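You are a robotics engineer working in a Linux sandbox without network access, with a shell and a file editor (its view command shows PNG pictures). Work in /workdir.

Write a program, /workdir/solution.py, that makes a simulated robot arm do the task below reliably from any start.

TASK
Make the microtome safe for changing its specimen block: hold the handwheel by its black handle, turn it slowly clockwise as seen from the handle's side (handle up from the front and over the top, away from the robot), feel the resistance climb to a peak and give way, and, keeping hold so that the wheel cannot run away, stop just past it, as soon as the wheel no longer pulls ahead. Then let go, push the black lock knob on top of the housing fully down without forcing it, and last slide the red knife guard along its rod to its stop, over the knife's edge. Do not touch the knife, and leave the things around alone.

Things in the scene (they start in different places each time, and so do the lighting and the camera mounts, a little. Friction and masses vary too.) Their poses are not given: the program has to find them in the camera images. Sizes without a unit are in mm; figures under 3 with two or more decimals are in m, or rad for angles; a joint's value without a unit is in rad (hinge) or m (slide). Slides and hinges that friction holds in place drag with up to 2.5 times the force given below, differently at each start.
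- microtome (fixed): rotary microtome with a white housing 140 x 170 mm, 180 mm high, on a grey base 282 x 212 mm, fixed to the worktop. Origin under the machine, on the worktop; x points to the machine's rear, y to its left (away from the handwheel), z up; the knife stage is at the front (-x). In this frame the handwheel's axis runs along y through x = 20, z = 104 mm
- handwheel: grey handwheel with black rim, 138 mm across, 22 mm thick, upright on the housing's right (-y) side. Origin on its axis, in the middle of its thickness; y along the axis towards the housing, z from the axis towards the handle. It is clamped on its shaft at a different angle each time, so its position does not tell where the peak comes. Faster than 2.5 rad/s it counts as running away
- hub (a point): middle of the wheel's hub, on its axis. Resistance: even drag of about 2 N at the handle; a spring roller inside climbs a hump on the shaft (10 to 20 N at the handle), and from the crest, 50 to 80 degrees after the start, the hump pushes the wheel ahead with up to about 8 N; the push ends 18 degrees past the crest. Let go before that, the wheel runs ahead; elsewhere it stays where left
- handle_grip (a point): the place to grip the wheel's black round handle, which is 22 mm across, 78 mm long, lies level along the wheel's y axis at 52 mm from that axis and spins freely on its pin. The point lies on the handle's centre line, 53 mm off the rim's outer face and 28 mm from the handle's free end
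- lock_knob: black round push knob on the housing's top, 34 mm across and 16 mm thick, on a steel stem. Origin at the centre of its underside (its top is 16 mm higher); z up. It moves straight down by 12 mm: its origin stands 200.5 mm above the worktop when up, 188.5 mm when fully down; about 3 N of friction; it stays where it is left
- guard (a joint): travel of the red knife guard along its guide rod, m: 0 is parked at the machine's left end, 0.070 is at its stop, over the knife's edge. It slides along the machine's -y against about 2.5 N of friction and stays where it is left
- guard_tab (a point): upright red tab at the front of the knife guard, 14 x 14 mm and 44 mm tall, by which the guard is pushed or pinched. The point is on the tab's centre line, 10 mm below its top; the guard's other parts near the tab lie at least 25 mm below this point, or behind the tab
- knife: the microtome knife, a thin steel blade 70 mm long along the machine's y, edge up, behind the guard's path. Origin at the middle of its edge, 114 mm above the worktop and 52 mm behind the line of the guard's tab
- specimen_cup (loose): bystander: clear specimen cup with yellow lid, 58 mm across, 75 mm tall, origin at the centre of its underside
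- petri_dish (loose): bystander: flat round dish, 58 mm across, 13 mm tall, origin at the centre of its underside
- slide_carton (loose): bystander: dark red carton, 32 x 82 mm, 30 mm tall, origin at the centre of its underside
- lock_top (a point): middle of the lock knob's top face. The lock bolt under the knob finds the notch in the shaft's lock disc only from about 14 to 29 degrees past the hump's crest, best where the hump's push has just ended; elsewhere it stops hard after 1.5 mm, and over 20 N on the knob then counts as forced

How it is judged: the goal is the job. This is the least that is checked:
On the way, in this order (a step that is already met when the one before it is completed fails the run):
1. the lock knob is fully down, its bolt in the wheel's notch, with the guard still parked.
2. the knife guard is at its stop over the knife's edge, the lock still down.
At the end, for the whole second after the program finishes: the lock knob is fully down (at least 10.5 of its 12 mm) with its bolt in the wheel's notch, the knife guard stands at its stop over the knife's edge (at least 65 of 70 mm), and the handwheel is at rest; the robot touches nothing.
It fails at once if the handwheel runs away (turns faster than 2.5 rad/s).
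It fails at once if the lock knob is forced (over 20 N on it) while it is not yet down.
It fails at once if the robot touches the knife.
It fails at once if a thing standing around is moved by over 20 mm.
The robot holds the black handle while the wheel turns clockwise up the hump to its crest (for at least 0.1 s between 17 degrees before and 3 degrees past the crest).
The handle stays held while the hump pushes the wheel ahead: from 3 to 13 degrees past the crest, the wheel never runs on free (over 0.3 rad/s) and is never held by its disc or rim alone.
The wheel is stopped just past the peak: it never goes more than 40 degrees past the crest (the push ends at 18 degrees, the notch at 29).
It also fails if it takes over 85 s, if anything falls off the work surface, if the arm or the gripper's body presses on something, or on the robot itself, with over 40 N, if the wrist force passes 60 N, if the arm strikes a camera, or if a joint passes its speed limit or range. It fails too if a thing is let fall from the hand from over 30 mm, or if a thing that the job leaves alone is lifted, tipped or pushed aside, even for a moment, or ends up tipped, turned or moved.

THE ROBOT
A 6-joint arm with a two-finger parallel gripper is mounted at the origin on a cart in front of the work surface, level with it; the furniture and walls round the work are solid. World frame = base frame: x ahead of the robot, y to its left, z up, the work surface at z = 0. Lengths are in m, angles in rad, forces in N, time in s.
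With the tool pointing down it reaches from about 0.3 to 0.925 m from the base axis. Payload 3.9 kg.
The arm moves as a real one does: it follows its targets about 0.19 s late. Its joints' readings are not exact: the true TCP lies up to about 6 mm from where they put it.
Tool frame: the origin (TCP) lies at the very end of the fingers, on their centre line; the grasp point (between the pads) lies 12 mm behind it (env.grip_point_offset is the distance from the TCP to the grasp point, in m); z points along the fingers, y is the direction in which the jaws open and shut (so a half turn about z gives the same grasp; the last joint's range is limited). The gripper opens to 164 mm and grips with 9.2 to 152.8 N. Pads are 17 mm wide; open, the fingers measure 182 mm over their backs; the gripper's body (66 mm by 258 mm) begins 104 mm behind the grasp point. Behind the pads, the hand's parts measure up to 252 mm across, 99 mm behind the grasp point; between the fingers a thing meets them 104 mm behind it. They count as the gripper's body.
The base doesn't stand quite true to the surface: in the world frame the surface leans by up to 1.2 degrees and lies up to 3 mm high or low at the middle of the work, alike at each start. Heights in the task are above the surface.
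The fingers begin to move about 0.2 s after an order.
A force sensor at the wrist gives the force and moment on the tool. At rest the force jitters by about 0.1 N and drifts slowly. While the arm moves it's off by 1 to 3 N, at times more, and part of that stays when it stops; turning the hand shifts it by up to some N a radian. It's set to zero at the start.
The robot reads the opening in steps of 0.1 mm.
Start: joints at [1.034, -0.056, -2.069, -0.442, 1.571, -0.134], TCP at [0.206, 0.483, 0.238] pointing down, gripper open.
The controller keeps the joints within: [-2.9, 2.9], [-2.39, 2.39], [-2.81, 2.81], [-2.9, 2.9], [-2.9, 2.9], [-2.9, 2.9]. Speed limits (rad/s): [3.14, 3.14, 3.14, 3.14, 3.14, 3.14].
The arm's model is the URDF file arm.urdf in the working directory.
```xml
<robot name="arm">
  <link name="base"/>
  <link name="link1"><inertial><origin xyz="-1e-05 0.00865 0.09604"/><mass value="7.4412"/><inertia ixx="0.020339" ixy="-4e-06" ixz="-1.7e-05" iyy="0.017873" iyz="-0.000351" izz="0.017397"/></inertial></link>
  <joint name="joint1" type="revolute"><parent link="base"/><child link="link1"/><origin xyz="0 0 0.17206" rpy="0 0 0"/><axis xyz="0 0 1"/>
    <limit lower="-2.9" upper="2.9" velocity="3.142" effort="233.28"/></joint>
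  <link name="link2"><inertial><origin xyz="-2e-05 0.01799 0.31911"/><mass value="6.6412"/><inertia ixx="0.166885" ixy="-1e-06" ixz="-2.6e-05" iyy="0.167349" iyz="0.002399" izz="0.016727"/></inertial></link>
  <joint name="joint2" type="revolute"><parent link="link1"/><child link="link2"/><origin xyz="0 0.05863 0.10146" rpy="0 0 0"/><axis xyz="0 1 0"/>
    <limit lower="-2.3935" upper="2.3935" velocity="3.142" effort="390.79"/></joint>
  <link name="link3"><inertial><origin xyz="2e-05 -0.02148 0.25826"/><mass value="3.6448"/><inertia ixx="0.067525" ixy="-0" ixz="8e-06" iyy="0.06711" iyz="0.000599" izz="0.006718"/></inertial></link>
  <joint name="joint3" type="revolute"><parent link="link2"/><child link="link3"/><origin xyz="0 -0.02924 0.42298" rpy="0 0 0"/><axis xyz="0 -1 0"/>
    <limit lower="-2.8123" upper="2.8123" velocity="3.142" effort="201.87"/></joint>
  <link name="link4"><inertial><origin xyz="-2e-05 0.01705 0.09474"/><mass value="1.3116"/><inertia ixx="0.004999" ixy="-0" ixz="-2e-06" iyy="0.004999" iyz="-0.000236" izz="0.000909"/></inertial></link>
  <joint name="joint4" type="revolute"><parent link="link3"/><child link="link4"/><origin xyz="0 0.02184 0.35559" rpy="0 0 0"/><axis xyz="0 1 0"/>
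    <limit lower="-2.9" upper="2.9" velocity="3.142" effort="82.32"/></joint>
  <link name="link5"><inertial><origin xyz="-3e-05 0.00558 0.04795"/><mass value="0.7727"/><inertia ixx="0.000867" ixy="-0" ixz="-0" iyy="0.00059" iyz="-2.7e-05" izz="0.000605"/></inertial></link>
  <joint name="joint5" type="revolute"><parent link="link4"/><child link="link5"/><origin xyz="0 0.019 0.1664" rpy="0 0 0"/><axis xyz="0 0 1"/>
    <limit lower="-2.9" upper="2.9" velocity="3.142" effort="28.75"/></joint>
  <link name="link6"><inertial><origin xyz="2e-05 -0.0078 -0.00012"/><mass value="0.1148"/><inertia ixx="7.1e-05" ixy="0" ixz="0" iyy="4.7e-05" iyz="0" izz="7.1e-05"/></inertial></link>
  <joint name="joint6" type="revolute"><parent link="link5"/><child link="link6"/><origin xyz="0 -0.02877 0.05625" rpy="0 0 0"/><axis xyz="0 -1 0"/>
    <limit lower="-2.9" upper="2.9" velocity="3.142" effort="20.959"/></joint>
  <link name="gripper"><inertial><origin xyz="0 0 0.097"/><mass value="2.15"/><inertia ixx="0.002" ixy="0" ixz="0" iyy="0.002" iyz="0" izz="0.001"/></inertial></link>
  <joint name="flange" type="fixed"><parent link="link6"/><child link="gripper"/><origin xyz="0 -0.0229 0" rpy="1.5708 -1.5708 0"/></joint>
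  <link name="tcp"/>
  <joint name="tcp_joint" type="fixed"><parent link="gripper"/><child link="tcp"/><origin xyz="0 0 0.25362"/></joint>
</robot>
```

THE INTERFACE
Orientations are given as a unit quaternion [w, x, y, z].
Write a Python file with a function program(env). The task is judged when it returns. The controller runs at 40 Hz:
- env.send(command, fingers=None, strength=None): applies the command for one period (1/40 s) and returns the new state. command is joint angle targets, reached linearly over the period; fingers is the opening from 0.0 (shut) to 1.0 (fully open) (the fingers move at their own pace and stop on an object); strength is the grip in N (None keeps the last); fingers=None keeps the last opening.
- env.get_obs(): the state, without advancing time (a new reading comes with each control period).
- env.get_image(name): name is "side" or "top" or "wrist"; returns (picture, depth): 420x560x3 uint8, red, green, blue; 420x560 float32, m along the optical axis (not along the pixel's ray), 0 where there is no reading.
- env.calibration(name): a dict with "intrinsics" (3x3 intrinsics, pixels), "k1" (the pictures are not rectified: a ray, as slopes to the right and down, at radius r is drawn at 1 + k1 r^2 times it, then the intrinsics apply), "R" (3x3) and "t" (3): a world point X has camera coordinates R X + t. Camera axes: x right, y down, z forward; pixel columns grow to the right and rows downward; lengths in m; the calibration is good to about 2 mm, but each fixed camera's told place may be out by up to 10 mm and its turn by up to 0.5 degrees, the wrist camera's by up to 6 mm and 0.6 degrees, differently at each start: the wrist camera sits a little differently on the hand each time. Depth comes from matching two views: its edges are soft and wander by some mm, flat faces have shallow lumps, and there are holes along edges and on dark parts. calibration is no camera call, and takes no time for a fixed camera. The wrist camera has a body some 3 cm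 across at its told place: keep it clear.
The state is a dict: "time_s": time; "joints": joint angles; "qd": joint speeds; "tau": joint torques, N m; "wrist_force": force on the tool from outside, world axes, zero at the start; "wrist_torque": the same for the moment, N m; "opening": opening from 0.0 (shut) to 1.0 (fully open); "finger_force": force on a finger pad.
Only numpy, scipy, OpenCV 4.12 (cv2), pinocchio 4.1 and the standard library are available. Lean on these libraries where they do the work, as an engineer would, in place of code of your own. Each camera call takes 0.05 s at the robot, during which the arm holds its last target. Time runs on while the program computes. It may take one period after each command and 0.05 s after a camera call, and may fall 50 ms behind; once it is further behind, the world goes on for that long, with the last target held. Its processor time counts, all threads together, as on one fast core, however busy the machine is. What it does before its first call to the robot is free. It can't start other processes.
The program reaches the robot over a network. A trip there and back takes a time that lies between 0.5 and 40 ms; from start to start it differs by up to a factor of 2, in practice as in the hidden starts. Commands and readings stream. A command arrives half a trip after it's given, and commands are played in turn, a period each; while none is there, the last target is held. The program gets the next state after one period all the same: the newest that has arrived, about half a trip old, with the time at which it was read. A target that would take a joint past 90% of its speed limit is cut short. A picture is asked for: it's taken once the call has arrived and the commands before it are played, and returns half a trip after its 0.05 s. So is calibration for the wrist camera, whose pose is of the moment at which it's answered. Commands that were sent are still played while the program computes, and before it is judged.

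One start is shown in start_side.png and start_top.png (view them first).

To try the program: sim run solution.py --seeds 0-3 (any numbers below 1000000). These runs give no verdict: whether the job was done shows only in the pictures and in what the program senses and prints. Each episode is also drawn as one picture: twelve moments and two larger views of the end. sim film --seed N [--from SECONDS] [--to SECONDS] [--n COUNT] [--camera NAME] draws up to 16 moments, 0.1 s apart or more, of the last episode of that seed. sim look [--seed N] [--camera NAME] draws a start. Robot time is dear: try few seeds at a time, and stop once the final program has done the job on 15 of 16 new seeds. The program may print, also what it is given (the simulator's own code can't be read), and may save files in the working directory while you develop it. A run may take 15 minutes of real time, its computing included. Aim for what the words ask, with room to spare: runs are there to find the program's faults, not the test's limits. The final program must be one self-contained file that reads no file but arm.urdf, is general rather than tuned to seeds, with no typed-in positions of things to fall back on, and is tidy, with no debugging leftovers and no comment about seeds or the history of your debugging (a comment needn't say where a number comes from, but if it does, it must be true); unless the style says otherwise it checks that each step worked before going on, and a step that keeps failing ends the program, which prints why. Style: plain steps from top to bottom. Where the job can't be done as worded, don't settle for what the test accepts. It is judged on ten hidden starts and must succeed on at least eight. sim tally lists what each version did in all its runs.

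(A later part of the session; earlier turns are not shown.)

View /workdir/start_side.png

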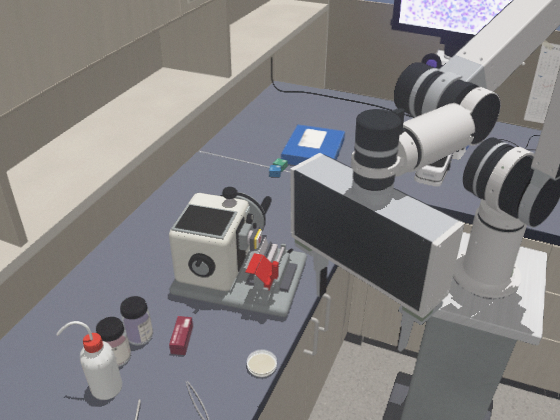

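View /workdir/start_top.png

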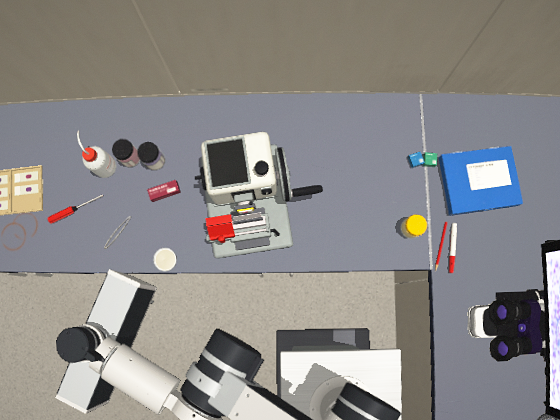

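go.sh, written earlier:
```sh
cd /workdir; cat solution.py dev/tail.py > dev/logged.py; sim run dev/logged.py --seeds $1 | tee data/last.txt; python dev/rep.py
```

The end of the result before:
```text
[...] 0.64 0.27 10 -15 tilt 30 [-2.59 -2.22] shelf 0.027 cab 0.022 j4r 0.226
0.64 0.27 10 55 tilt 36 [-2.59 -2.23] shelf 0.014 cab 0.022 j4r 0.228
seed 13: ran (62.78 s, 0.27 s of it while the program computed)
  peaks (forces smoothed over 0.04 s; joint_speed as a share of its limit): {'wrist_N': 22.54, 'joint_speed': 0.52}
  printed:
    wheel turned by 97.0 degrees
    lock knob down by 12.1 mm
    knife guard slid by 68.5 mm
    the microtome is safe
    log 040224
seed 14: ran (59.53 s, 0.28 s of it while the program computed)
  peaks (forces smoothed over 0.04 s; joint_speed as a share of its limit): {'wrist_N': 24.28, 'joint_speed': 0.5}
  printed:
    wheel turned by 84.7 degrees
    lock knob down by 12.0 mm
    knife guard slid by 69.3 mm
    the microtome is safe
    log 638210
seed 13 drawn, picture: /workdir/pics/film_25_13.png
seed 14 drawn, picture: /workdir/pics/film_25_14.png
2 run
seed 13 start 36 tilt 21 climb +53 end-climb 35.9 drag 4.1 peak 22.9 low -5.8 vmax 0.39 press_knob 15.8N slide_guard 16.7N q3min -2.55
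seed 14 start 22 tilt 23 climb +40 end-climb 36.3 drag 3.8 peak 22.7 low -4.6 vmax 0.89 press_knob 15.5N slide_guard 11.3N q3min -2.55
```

```bash
cd /workdir; sed -n '1,55p;175,420p' solution.py
```

```text
"""Make the microtome safe: turn the handwheel just past its hump, lock it, cover the knife."""
import cv2
import numpy as np
import pinocchio as pin
from scipy.optimize import least_squares
from scipy.spatial.transform import Rotation

cv2.setNumThreads(1)

# Robot (m, rad, s, N throughout)
DT = 1 / 40
SETTLE = 0.5                # the arm follows late; it is at rest this long after a move
JOINT_SPEED = 0.9           # mean over a move
MAX_OPENING = 0.164
PAD_WIDTH = 0.017
FINGERS_THICKNESS = 0.018   # both together, shut
BODY_HALF_LENGTH = 0.129
MODEL = pin.buildModelFromUrdf("arm.urdf")
DATA = MODEL.createData()
TCP = MODEL.getFrameId("tcp")

# Microtome; heights are above the worktop
HOUSING_SIZE = (0.140, 0.170)
HOUSING_HEIGHT = 0.180
AXIS_HEIGHT = 0.104
WHEEL_RADIUS = 0.069
WHEEL_THICKNESS = 0.022
CRANK_RADIUS = 0.052
HANDLE_RADIUS = 0.011
GRIP_OFF_RIM = 0.053
KNOB_TOP_UP = 0.2165
KNOB_TRAVEL = 0.012
GUARD_TRAVEL = 0.070
TAB_WIDTH = 0.014
HUMP_WIDTH = np.radians(34.5)   # from where the climb is first felt to the end of the push
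LONGEST_TURN = np.radians(106)

# How the job is done
TURN_SPEED = np.radians(6)
YIELD_RATE = 1.5e-4         # m/s per N: the hand gives way to forces that do not turn the wheel
GRIP_DEPTH = 0.020          # of the handle behind the fingertips
GRIP_FORCE = 60
OPEN_WIDTH = 0.060
STOP_FORCE = 10             # more than the knob or the guard drags, well short of forcing them
KNOB_TILT = np.radians(10)  # keeps the wrist in front of the wall cabinet
SHELF_CLEARANCE = 0.025
TRIES = 2


class Failure(Exception):
    """A step did not work."""


def require(condition, why):
    if not condition:
    axis = fit_circle(rim, WHEEL_RADIUS)
    grip_y = wheel_y - WHEEL_THICKNESS / 2 - GRIP_OFF_RIM
    off_axis = np.linalg.norm(beside[:, [0, 2]] - axis, axis=1)
    handle = beside[between(beside[:, 1] - grip_y, -0.018, 0.03) & (np.abs(off_axis - CRANK_RADIUS) < 0.018)]
    require(len(handle) > 50, "the wheel's handle is not seen")
    grip = fit_circle(handle, HANDLE_RADIUS)
    require(abs(np.linalg.norm(grip - axis) - CRANK_RADIUS) < 0.006, "the handle does not fit the wheel")
    return np.insert(axis, 1, grip_y), np.insert(grip, 1, grip_y)


def wrist_cloud(arm):
    """The wrist camera's points in the arm's working frame, shifted so that the shut fingers lie true."""
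    arm.wait(SETTLE)
    tool = forward(arm.state["joints"])
    points, colours = point_cloud(arm.env, "wrist")
    points = transform(tool.inverse(), points)
    fingers = points[between(points[:, 2], -0.04, -0.012) & np.all(np.abs(points[:, :2]) < 0.025, axis=1)]
    require(len(fingers) > 50, "the wrist camera does not see the fingers")
    error = [np.median(fingers[:, 0]) - PAD_WIDTH / 2, np.percentile(fingers[:, 1], [3, 97]).mean(), 0]
    scene = points[:, 2] > 0.01
    return transform(arm.frame.actInv(tool), points[scene] - error), colours[scene]


# ---------------------------------------------------------------- moving

def inverse(goal, q):
    """The joint angles near q that put the TCP at a nearby goal."""
    for _ in range(4):
        error = pin.log6(forward(q).actInv(goal)).vector
        q = q + np.linalg.solve(pin.computeFrameJacobian(MODEL, DATA, q, TCP), error)
    require(np.all(np.abs(q) < MODEL.upperPositionLimit - 0.02), "a pose is out of the arm's reach")
    return q


def pointing(yaw=0.0, tilt=0.0):
    """Tool orientation: fingers down, turned by yaw, then tilted so that they point towards +x."""
    return Rotation.from_euler("xzy", [np.pi, yaw, -tilt]).as_matrix()


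class Arm:
    """Cartesian control; positions, orientations and forces are in the working frame `frame`."""

    def __init__(self, env):
        self.env = env
        self.state = env.get_obs()
        self.q = np.array(self.state["joints"])
        self.frame = pin.SE3.Identity()

    def target(self):
        return self.frame.actInv(forward(self.q))

    def position(self):
        return self.frame.actInv(forward(self.state["joints"]).translation)

    def force(self):
        return self.frame.rotation.T @ self.state["wrist_force"]

    def step(self, position, rotation, **gripper):
        q = inverse(self.frame * pin.SE3(rotation, position), self.q)
        require(np.all(np.abs(q - self.q) < 0.8 * MODEL.velocityLimit * DT), "a joint would move too fast")
        self.q = q
        self.state = self.env.send(q, **gripper)

    def wait(self, seconds, **gripper):
        """Hold still; returns the mean force meanwhile."""
        forces = []
        for _ in range(round(seconds / DT)):
            self.state = self.env.send(self.q, **gripper)
            forces.append(self.force())
        return np.mean(forces, axis=0)

    def rest_force(self):
        self.wait(SETTLE)
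        return self.wait(0.25)

    def move(self, position, rotation=None, speed=0.18, **gripper):
        """A smooth straight move through free space."""
        start, force = self.target(), self.force()
        shift = position - start.translation
        turn = np.zeros(3) if rotation is None else pin.log3(start.rotation.T @ rotation)
        path, pieces = [self.q], 12
        for u in np.linspace(0, 1, pieces + 1)[1:]:
            pose = pin.SE3(start.rotation @ pin.exp3(u * turn), start.translation + u * shift)
            path.append(inverse(self.frame * pose, path[-1]))
        sweep = pieces * np.abs(np.diff(path, axis=0)).max()
        seconds = max(np.linalg.norm(shift) / speed, sweep / JOINT_SPEED, 0.6)
        for u in np.linspace(0, 1, round(seconds / DT) + 1)[1:]:
            u = u ** 3 * (10 - 15 * u + 6 * u ** 2)
            self.step(start.translation + u * shift, start.rotation @ pin.exp3(u * turn), **gripper)
            require(np.linalg.norm(self.force() - force) < 25, "the hand ran into something")

    def push(self, direction, distance, speed, limit, zero):
        """Advance steadily; returns True as soon as the opposing force passes the limit."""
        start = self.target()
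        for travel in np.arange(0, distance, speed * DT) + speed * DT:
            if (zero - self.force()) @ direction > limit:
                return True
            self.step(start.translation + travel * direction, start.rotation)
        return False


def radial(angle):
    """From the wheel's axis to the handle; the angle is 0 at the front and grows over the top."""
    return np.array([-np.cos(angle), 0, np.sin(angle)])


def crank_angle(offset):
    return np.pi / 2 + np.arctan2(offset[0], offset[2])


def hand_tilt(hub, start_angle, machine, shelf_edge):
    """The least tilt that keeps the gripper's long body clear of the shelf all along the turn."""
    path = transform(machine, np.array([hub + CRANK_RADIUS * radial(start_angle + turn)
                                        for turn in np.linspace(0, LONGEST_TURN, 12)]))
    ahead, above = (shelf_edge - path[:, [0, 2]]).T
    tilts = np.radians(np.arange(0, 37))
    room = np.min(np.outer(np.cos(tilts), ahead) + np.outer(np.sin(tilts), above), axis=1) - BODY_HALF_LENGTH
    require(room.max() > 0.005, "there is no room for the hand between the wheel and the shelf")
    return tilts[np.argmax(np.minimum(room, SHELF_CLEARANCE))]


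# ---------------------------------------------------------------- the steps

def look(arm):
    """View the wheel, the knob and the guard's whole path from above the knife stage."""
    arm.move(np.array([-0.14, -0.02, 0.28]), pointing())
    return wrist_cloud(arm)


def grip_handle(arm, grip, rotation):
    """Shut the fingers gently on the handle; returns the force reading of the free hand."""
    jaw, approach = rotation[:, 1], rotation[:, 2]
    for _ in range(TRIES):
        arm.move(grip - 0.04 * approach, rotation, speed=0.1, fingers=OPEN_WIDTH / MAX_OPENING)
        position = grip + GRIP_DEPTH * approach
        arm.move(position, speed=0.05)
        zero = arm.rest_force()
        for width in np.interp(np.arange(0, 2.5, DT), [0, 0.5, 2], [OPEN_WIDTH, 0.038, 0.014]):
            position = position + YIELD_RATE * DT * ((arm.force() - zero) @ jaw) * jaw
            arm.step(position, rotation, fingers=width / MAX_OPENING, strength=15)
        arm.wait(SETTLE, fingers=0.0, strength=GRIP_FORCE)
        if holds_handle(arm):
            return zero
    raise Failure("the fingers do not get hold of the handle")


def holds_handle(arm):
    return (abs(arm.state["opening"] * MAX_OPENING - 2 * HANDLE_RADIUS) < 0.004
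            and arm.state["finger_force"] > GRIP_FORCE / 4)


def turn_past_hump(arm, start, zero):
    """Turn until the resistance has peaked, given way and come back; returns the handle's angle."""
    rotation = arm.target().rotation.copy()
    centre = arm.target().translation - CRANK_RADIUS * radial(start)
    angle, stop = start, np.inf
    felt, drag, climb, lowest = [], None, None, np.inf
    while angle < stop:
        force = arm.force() - zero
        reached = crank_angle(arm.position() - centre)
        ahead = radial(reached + np.pi / 2)
        felt.append(-force @ ahead)
        resistance = np.median(felt[-7:])
        require(holds_handle(arm), "the handle slipped from the fingers")
        require(np.linalg.norm(force) < 50, "the wheel is jammed")

        if drag is None:                        # the first part of the turn shows the even drag
            if reached - start > np.radians(26):
                drag = np.median(felt[len(felt) // 2:])
        elif climb is None:                     # wait for the foot of the hump
            require(reached - start < LONGEST_TURN - HUMP_WIDTH, "no peak in the wheel's resistance is felt")
            if resistance > drag + 5:
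                climb = reached
        elif stop == np.inf:                    # wait for the pull to fade on the hump's far side
            lowest = min(lowest, resistance)
            faded = lowest < drag - 2 and resistance > lowest + 0.6 * (drag - lowest)
            beyond = reached - climb - HUMP_WIDTH
            if (faded and beyond > np.radians(-4)) or beyond > np.radians(2):
                require(lowest < drag, "the wheel's resistance rose but did not give way")
                stop = angle + np.radians(2.5)

        centre += YIELD_RATE * DT * (force - (force @ ahead) * ahead)
        angle += TURN_SPEED * DT
        arm.step(centre + CRANK_RADIUS * radial(angle), rotation)
    arm.wait(SETTLE)
    return angle


def release_handle(arm):
    for width in np.linspace(2 * HANDLE_RADIUS, OPEN_WIDTH, 30):
        arm.wait(DT, fingers=width / MAX_OPENING)
    require(arm.state["opening"] * MAX_OPENING > 3 * HANDLE_RADIUS, "the fingers do not open")
    hand = arm.target()
    arm.move(hand.translation - 0.06 * hand.rotation[:, 2], speed=0.08)


def press_knob(arm, knob):
    """Push the knob slowly down with the shut fingers until it stops."""
    down = np.array([0, 0, -1.0])
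    gap = 0.009
    hover = knob + [PAD_WIDTH / 3, 0, gap]      # the tilted fingers touch with their front edge
    arm.move(hover - 0.018 * down, pointing(tilt=KNOB_TILT), speed=0.1)
    arm.move(hover)
    zero = arm.rest_force()
    arm.push(down, 2 * gap + KNOB_TRAVEL, 0.002, STOP_FORCE, zero)
    arm.push(-down, 0.004, 0.02, STOP_FORCE, zero)
    arm.move(hover - 0.018 * down)


def slide_guard(arm, tab, remaining):
    """Push the tab along the rod with the side of the shut fingers until the guard stops."""
    along = np.array([0, -1.0, 0])
    gap, creep = 0.013, 0.010
    beside = tab + [0, (TAB_WIDTH + FINGERS_THICKNESS) / 2 + gap, -0.016]
    arm.move(beside + [0, 0, 0.06], pointing(), speed=0.14)
    arm.move(beside, speed=0.06)
    zero = arm.rest_force()
    if not arm.push(along, gap + remaining - creep, 0.02, STOP_FORCE, zero):
        arm.push(along, 2 * creep, 0.003, STOP_FORCE, zero)
    arm.push(-along, gap, 0.02, STOP_FORCE, zero)
    arm.move(arm.target().translation + [0, 0, 0.08], speed=0.1)


def do_job(arm):
    # 1. Find the microtome and the shelf behind it with the fixed cameras.
    arm.wait(DT, fingers=0.0)
    housing, _ = find_housing(point_cloud(arm.env, "top")[0], HOUSING_HEIGHT - 0.02)
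    shelf_edge = find_shelf_edge(point_cloud(arm.env, "side")[0], housing)

    # 2. Measure it from close by with the wrist camera, and work in its frame from here on.
    arm.move(np.append(housing + [-0.097, -0.045], 0.29), pointing())
    points, _ = wrist_cloud(arm)
    arm.frame = find_machine(points)
    hub, grip = find_wheel(transform(arm.frame.inverse(), points))
    start = crank_angle(grip - hub)

    # 3. Take the handle from above, turn the wheel just past the hump and let go.
    beside_wheel = np.array([hub[0] - 0.09, hub[1], 0.24])
    arm.move(beside_wheel, pointing(-np.pi / 2), fingers=OPEN_WIDTH / MAX_OPENING)
    zero = grip_handle(arm, grip, pointing(-np.pi / 2, hand_tilt(hub, start, arm.frame, shelf_edge)))
    stopped = turn_past_hump(arm, start, zero)
    release_handle(arm)
    arm.move(beside_wheel, pointing(-np.pi / 2), speed=0.12, fingers=0.0)
    points, _ = look(arm)
    hub, grip = find_wheel(points)
    require(abs(crank_angle(grip - hub) - stopped) < np.radians(15), "the wheel did not stay where it was left")
```

```bash
cd /workdir; sed -i 's/np.linalg.norm(force) < 50/np.linalg.norm(force) < 45/' solution.py; sh dev/go.sh 100-107 | grep -v drawn
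```

View /workdir/pics/v.png

```text
seed 100: ran (57.38 s, 0.28 s of it while the program computed)
  peaks (forces smoothed over 0.04 s; joint_speed as a share of its limit): {'wrist_N': 25.07, 'joint_speed': 0.52}
  printed:
    wheel turned by 76.6 degrees
    lock knob down by 11.9 mm
    knife guard slid by 69.1 mm
    the microtome is safe
    log 323723
seed 101: ran (61.59 s, 0.28 s of it while the program computed)
  peaks (forces smoothed over 0.04 s; joint_speed as a share of its limit): {'wrist_N': 22.79, 'joint_speed': 0.51}
  printed:
    wheel turned by 90.9 degrees
    lock knob down by 12.1 mm
    knife guard slid by 69.2 mm
    the microtome is safe
    log 615098
seed 102: ran (54.71 s, 0.32 s of it while the program computed)
  peaks (forces smoothed over 0.04 s; joint_speed as a share of its limit): {'wrist_N': 25.59, 'joint_speed': 0.52}
  printed:
    wheel turned by 84.2 degrees
    lock knob down by 12.0 mm
    knife guard slid by 68.5 mm
    the microtome is safe
    log 755243
seed 103: ran (57.71 s, 0.21 s of it while the program computed)
  peaks (forces smoothed over 0.04 s; joint_speed as a share of its limit): {'wrist_N': 23.52, 'joint_speed': 0.51}
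  printed:
    wheel turned by 79.3 degrees
    lock knob down by 12.1 mm
    knife guard slid by 68.1 mm
    the microtome is safe
    log 363695
seed 104: ran (60.69 s, 0.18 s of it while the program computed)
  peaks (forces smoothed over 0.04 s; joint_speed as a share of its limit): {'wrist_N': 22.76, 'joint_speed': 0.52}
  printed:
    wheel turned by 89.6 degrees
    lock knob down by 11.8 mm
    knife guard slid by 69.0 mm
    the microtome is safe
    log 324390
seed 105: ran (59.23 s, 0.22 s of it while the program computed)
  peaks (forces smoothed over 0.04 s; joint_speed as a share of its limit): {'wrist_N': 23.74, 'joint_speed': 0.51}
  printed:
    wheel turned by 89.6 degrees
    lock knob down by 11.9 mm
    knife guard slid by 68.1 mm
    the microtome is safe
    log 713446
seed 106: ran (58.38 s, 0.21 s of it while the program computed)
  peaks (forces smoothed over 0.04 s; joint_speed as a share of its limit): {'wrist_N': 23.21, 'joint_speed': 0.51}
  printed:
    wheel turned by 75.6 degrees
    lock knob down by 12.1 mm
    knife guard slid by 69.3 mm
    the microtome is safe
    log 438221
seed 107: ran (58.87 s, 0.23 s of it while the program computed)
  peaks (forces smoothed over 0.04 s; joint_speed as a share of its limit): {'wrist_N': 23.17, 'joint_speed': 0.51}
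  printed:
    wheel turned by 87.7 degrees
    lock knob down by 12.1 mm
    knife guard slid by 69.4 mm
    the microtome is safe
    log 104756
8 run
seed 100 start 33 tilt 11 climb +35 end-climb 35.9 drag 3.6 peak 22.8 low -6.1 vmax 0.84 press_knob 15.4N slide_guard 16.5N q3min -2.47
seed 101 start 40 tilt 24 climb +49 end-climb 35.7 drag 4.1 peak 23.7 low -7.3 vmax 0.41 press_knob 14.9N slide_guard 13.0N q3min -2.57
seed 102 start 17 tilt 2 climb +39 end-climb 36.9 drag 4.2 peak 23.5 low -2.7 vmax 1.05 press_knob 15.2N slide_guard 15.3N q3min -2.43
seed 103 start -4 tilt 10 climb +40 end-climb 36.0 drag 4.0 peak 24.0 low -3.7 vmax 1.22 press_knob 15.1N slide_guard 12.4N q3min -2.48
seed 104 start 31 tilt 17 climb +46 end-climb 36.0 drag 3.7 peak 21.6 low -5.2 vmax 0.55 press_knob 15.8N slide_guard 16.2N q3min -2.53
seed 105 start -7 tilt 9 climb +49 end-climb 35.3 drag 3.8 peak 23.1 low -5.2 vmax 1.31 press_knob 15.3N slide_guard 15.2N q3min -2.44
seed 106 start 1 tilt 15 climb +32 end-climb 35.0 drag 4.3 peak 23.6 low -2.6 vmax 1.24 press_knob 15.6N slide_guard 11.3N q3min -2.49
seed 107 start -14 tilt 8 climb +47 end-climb 36.1 drag 3.8 peak 23.2 low -4.0 vmax 1.43 press_knob 15.4N slide_guard 12.7N q3min -2.42
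```

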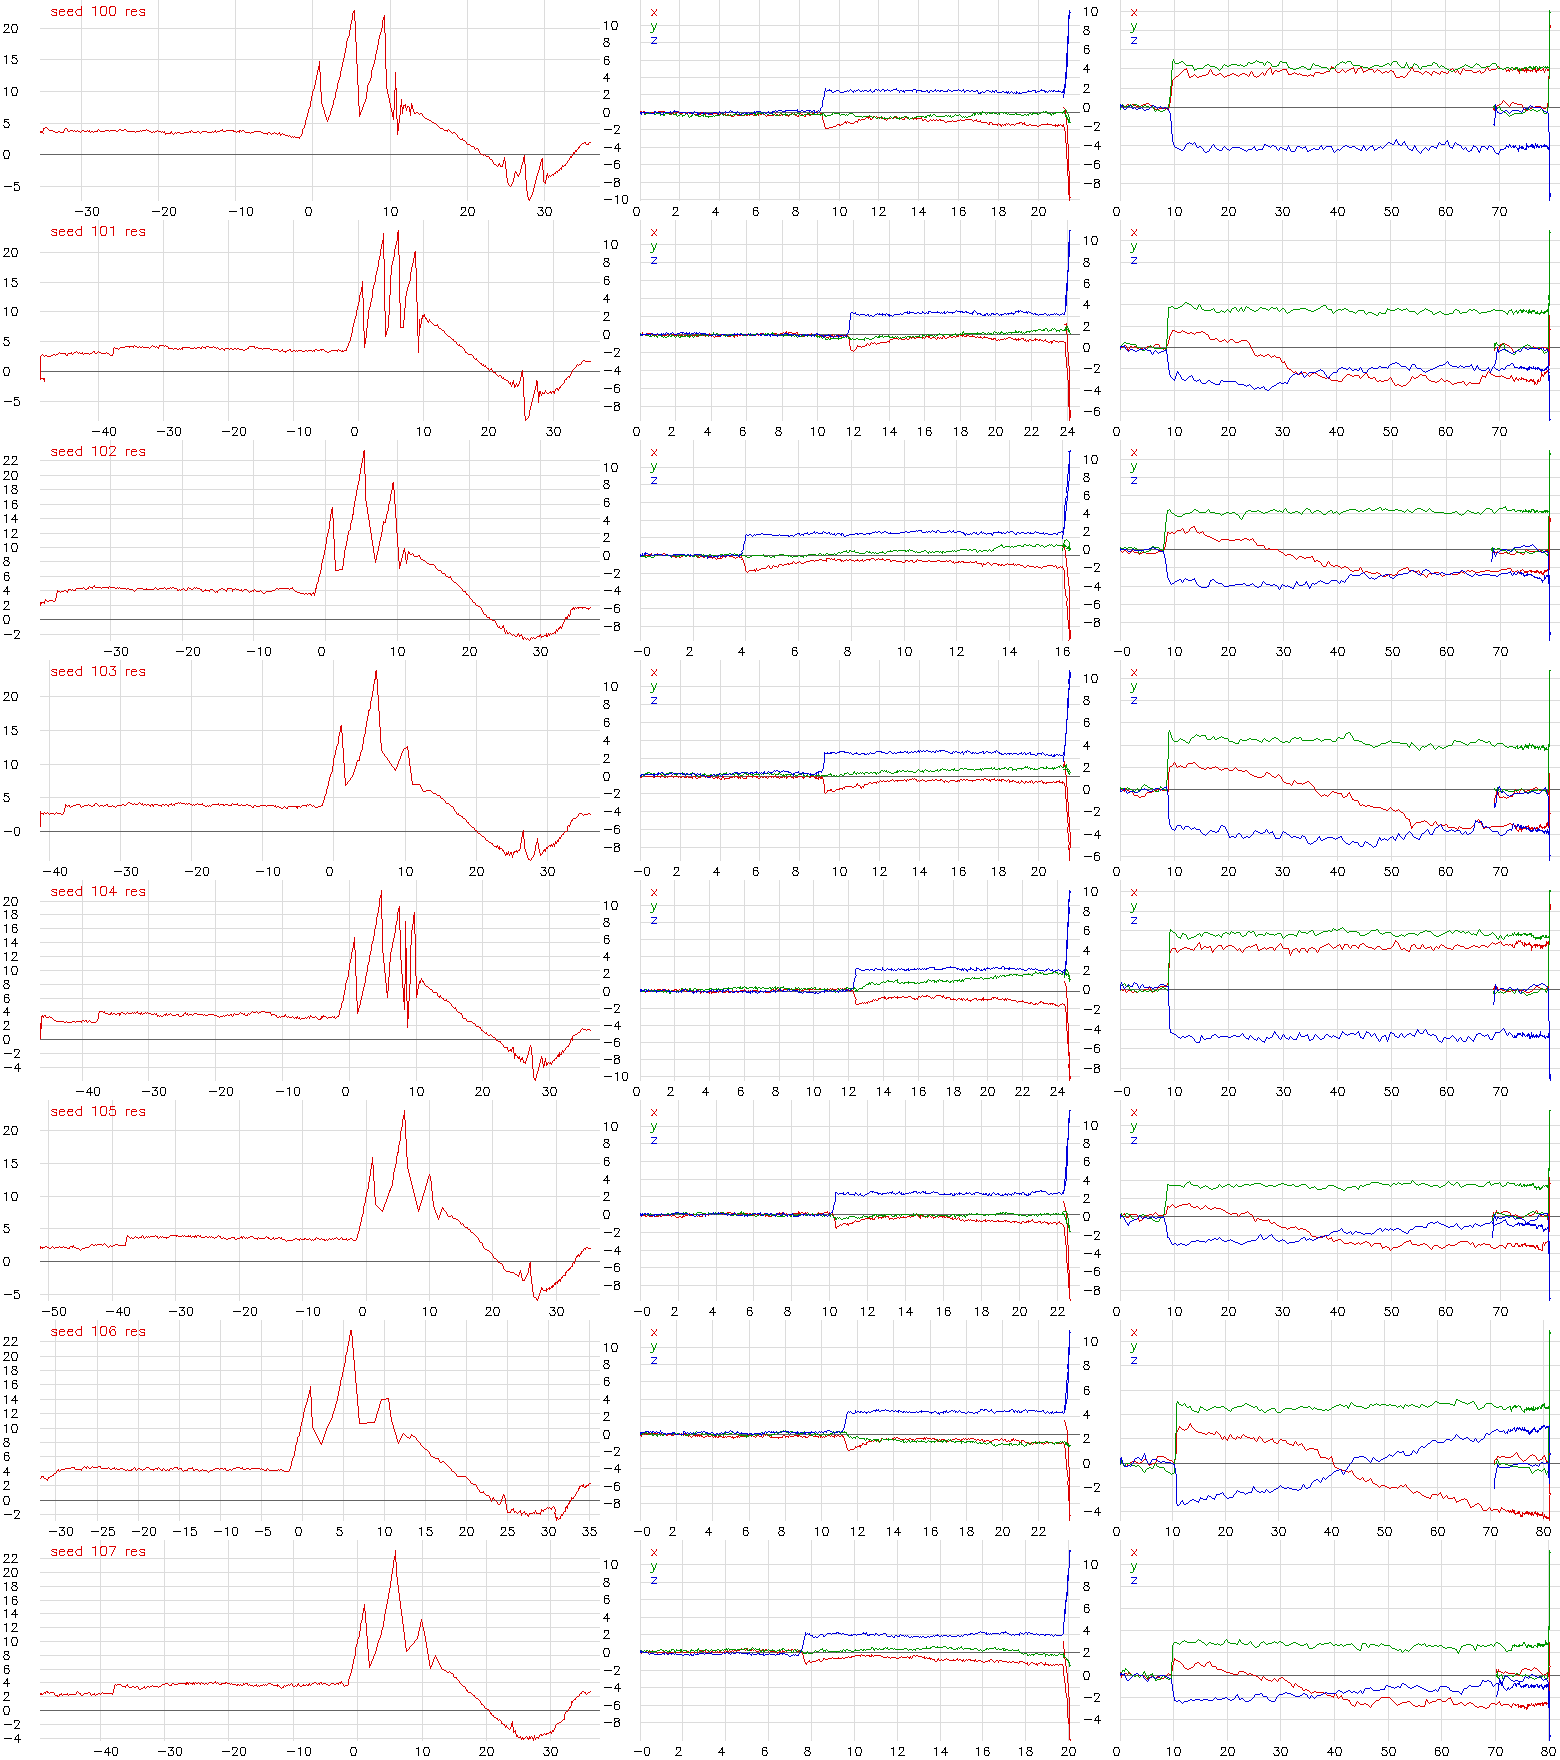

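```bash
cd /workdir; cat solution.py dev/tail.py | cmp - dev/logged.py && echo same-code; sim run solution.py --seeds 108-115 | tee data/final.txt; sim tally; cp $(grep -o '/workdir/pics/film.*_115.png' data/final.txt) pics/last.png
```

View /workdir/pics/last.png

```text
same-code
seed 108: ran (59.72 s, 0.16 s of it while the program computed)
  peaks (forces smoothed over 0.04 s; joint_speed as a share of its limit): {'wrist_N': 23.49, 'joint_speed': 0.52}
  printed:
    wheel turned by 92.6 degrees
    lock knob down by 11.9 mm
    knife guard slid by 67.8 mm
    the microtome is safe
seed 109: ran (59.43 s, 0.16 s of it while the program computed)
  peaks (forces smoothed over 0.04 s; joint_speed as a share of its limit): {'wrist_N': 23.64, 'joint_speed': 0.52}
  printed:
    wheel turned by 84.4 degrees
    lock knob down by 12.1 mm
    knife guard slid by 68.7 mm
    the microtome is safe
seed 110: ran (61.69 s, 0.17 s of it while the program computed)
  peaks (forces smoothed over 0.04 s; joint_speed as a share of its limit): {'wrist_N': 22.3, 'joint_speed': 0.51}
  printed:
    wheel turned by 94.1 degrees
    lock knob down by 12.0 mm
    knife guard slid by 69.4 mm
    the microtome is safe
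seed 111: ran (58.73 s, 0.22 s of it while the program computed)
  peaks (forces smoothed over 0.04 s; joint_speed as a share of its limit): {'wrist_N': 22.81, 'joint_speed': 0.51}
  printed:
    wheel turned by 81.1 degrees
    lock knob down by 11.9 mm
    knife guard slid by 69.4 mm
    the microtome is safe
seed 112: ran (61.14 s, 0.11 s of it while the program computed)
  peaks (forces smoothed over 0.04 s; joint_speed as a share of its limit): {'wrist_N': 25.74, 'joint_speed': 0.51}
  printed:
    wheel turned by 97.2 degrees
    lock knob down by 12.1 mm
    knife guard slid by 69.0 mm
    the microtome is safe
seed 113: ran (59.66 s, 0.11 s of it while the program computed)
  peaks (forces smoothed over 0.04 s; joint_speed as a share of its limit): {'wrist_N': 23.12, 'joint_speed': 0.51}
  printed:
    wheel turned by 87.1 degrees
    lock knob down by 12.0 mm
    knife guard slid by 68.4 mm
    the microtome is safe
seed 114: ran (57.7 s, 0.1 s of it while the program computed)
  peaks (forces smoothed over 0.04 s; joint_speed as a share of its limit): {'wrist_N': 23.7, 'joint_speed': 0.51}
  printed:
    wheel turned by 84.1 degrees
    lock knob down by 12.0 mm
    knife guard slid by 68.7 mm
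    the microtome is safe
seed 115: ran (59.36 s, 0.1 s of it while the program computed)
  peaks (forces smoothed over 0.04 s; joint_speed as a share of its limit): {'wrist_N': 24.84, 'joint_speed': 0.51}
  printed:
    wheel turned by 96.8 degrees
    lock knob down by 11.9 mm
    knife guard slid by 70.4 mm
    the microtome is safe
seed 108 drawn, picture: /workdir/pics/film_41_108.png
seed 109 drawn, picture: /workdir/pics/film_41_109.png
seed 110 drawn, picture: /workdir/pics/film_41_110.png
seed 111 drawn, picture: /workdir/pics/film_41_111.png
seed 112 drawn, picture: /workdir/pics/film_41_112.png
seed 113 drawn, picture: /workdir/pics/film_41_113.png
seed 114 drawn, picture: /workdir/pics/film_41_114.png
seed 115 drawn, picture: /workdir/pics/film_41_115.png
8 run
version 1, dev/cap.py: 4 runs, on seeds 0-3; peak wrist force 0 N, highest fall 0 mm, largest shift of a thing to be left alone 0 mm
version 2, dev/cap2.py: 4 runs, on seeds 0-3; peak wrist force 4 N, highest fall 0 mm, largest shift of a thing to be left alone 0 mm
version 3, dev/exp1.py: 2 runs, on seeds 2-3; peak wrist force 27 N, highest fall 0 mm, largest shift of a thing to be left alone 0 mm
version 4, dev/exp1.py: 2 runs, on seeds 2-3; peak wrist force 25 N, highest fall 0 mm, largest shift of a thing to be left alone 0 mm
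version 5, dev/exp2.py: 1 runs, on seeds 3; peak wrist force 27 N, highest fall 0 mm, largest shift of a thing to be left alone 0 mm
version 6, dev/logged.py: 4 runs, on seeds 0-3; peak wrist force 31 N, highest fall 0 mm, largest shift of a thing to be left alone 0 mm
version 7, dev/logged.py: 6 runs, on seeds 10-15; peak wrist force 24 N, highest fall 0 mm, largest shift of a thing to be left alone 0 mm
version 8, dev/logged.py: 2 runs, on seeds 13-14; peak wrist force 24 N, highest fall 0 mm, largest shift of a thing to be left alone 0 mm
version 9, dev/logged.py: 8 runs, on seeds 100-107; peak wrist force 26 N, highest fall 0 mm, largest shift of a thing to be left alone 0 mm
version 10, solution.py as it stands: 8 runs, on seeds 108-115; peak wrist force 26 N, highest fall 0 mm, largest shift of a thing to be left alone 0 mm
```

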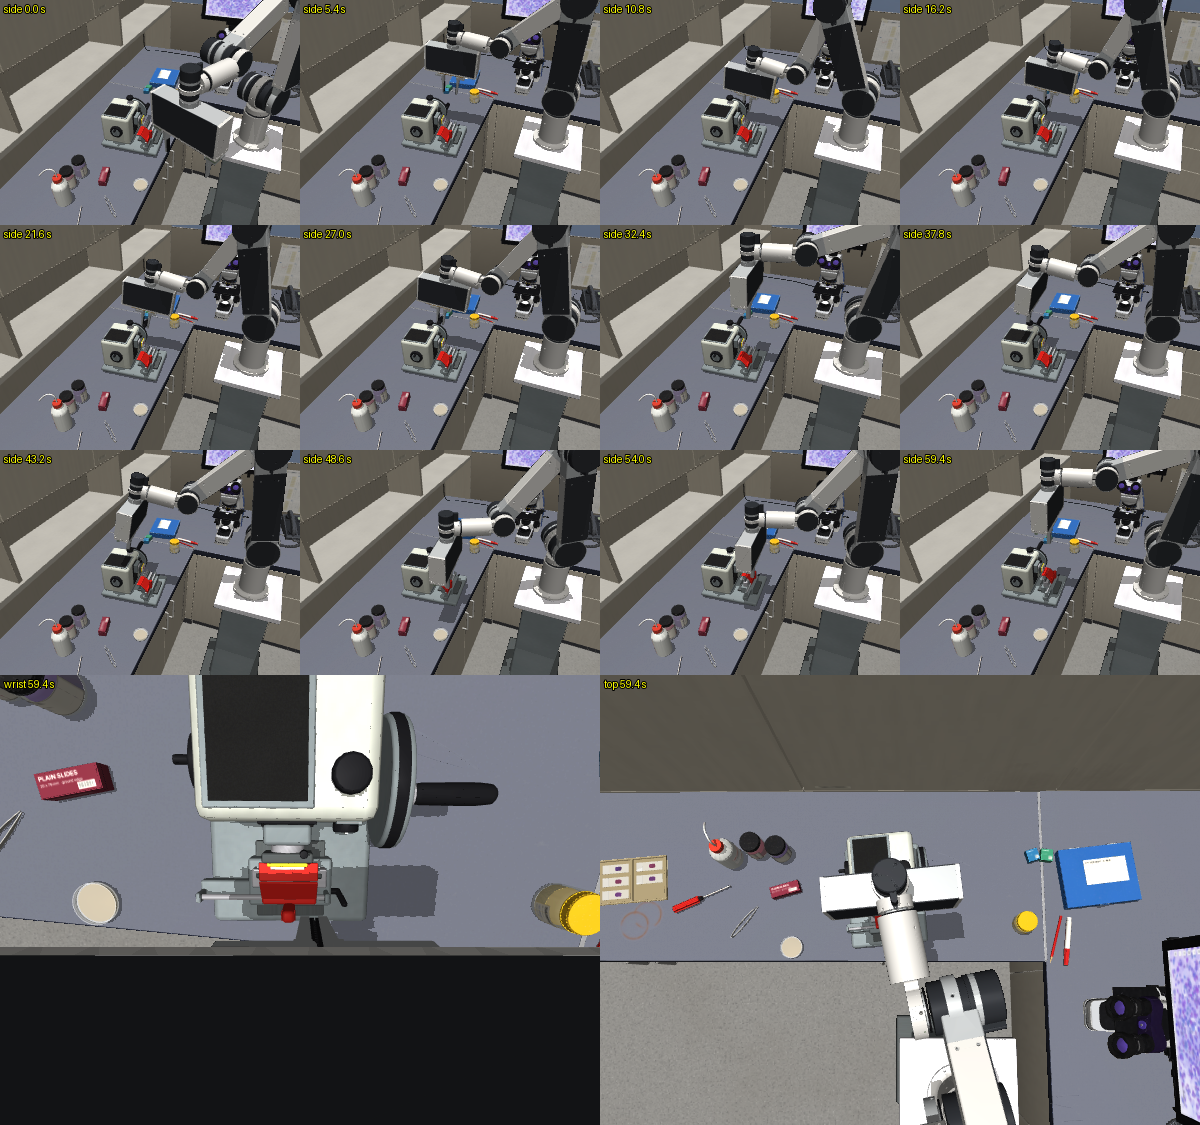

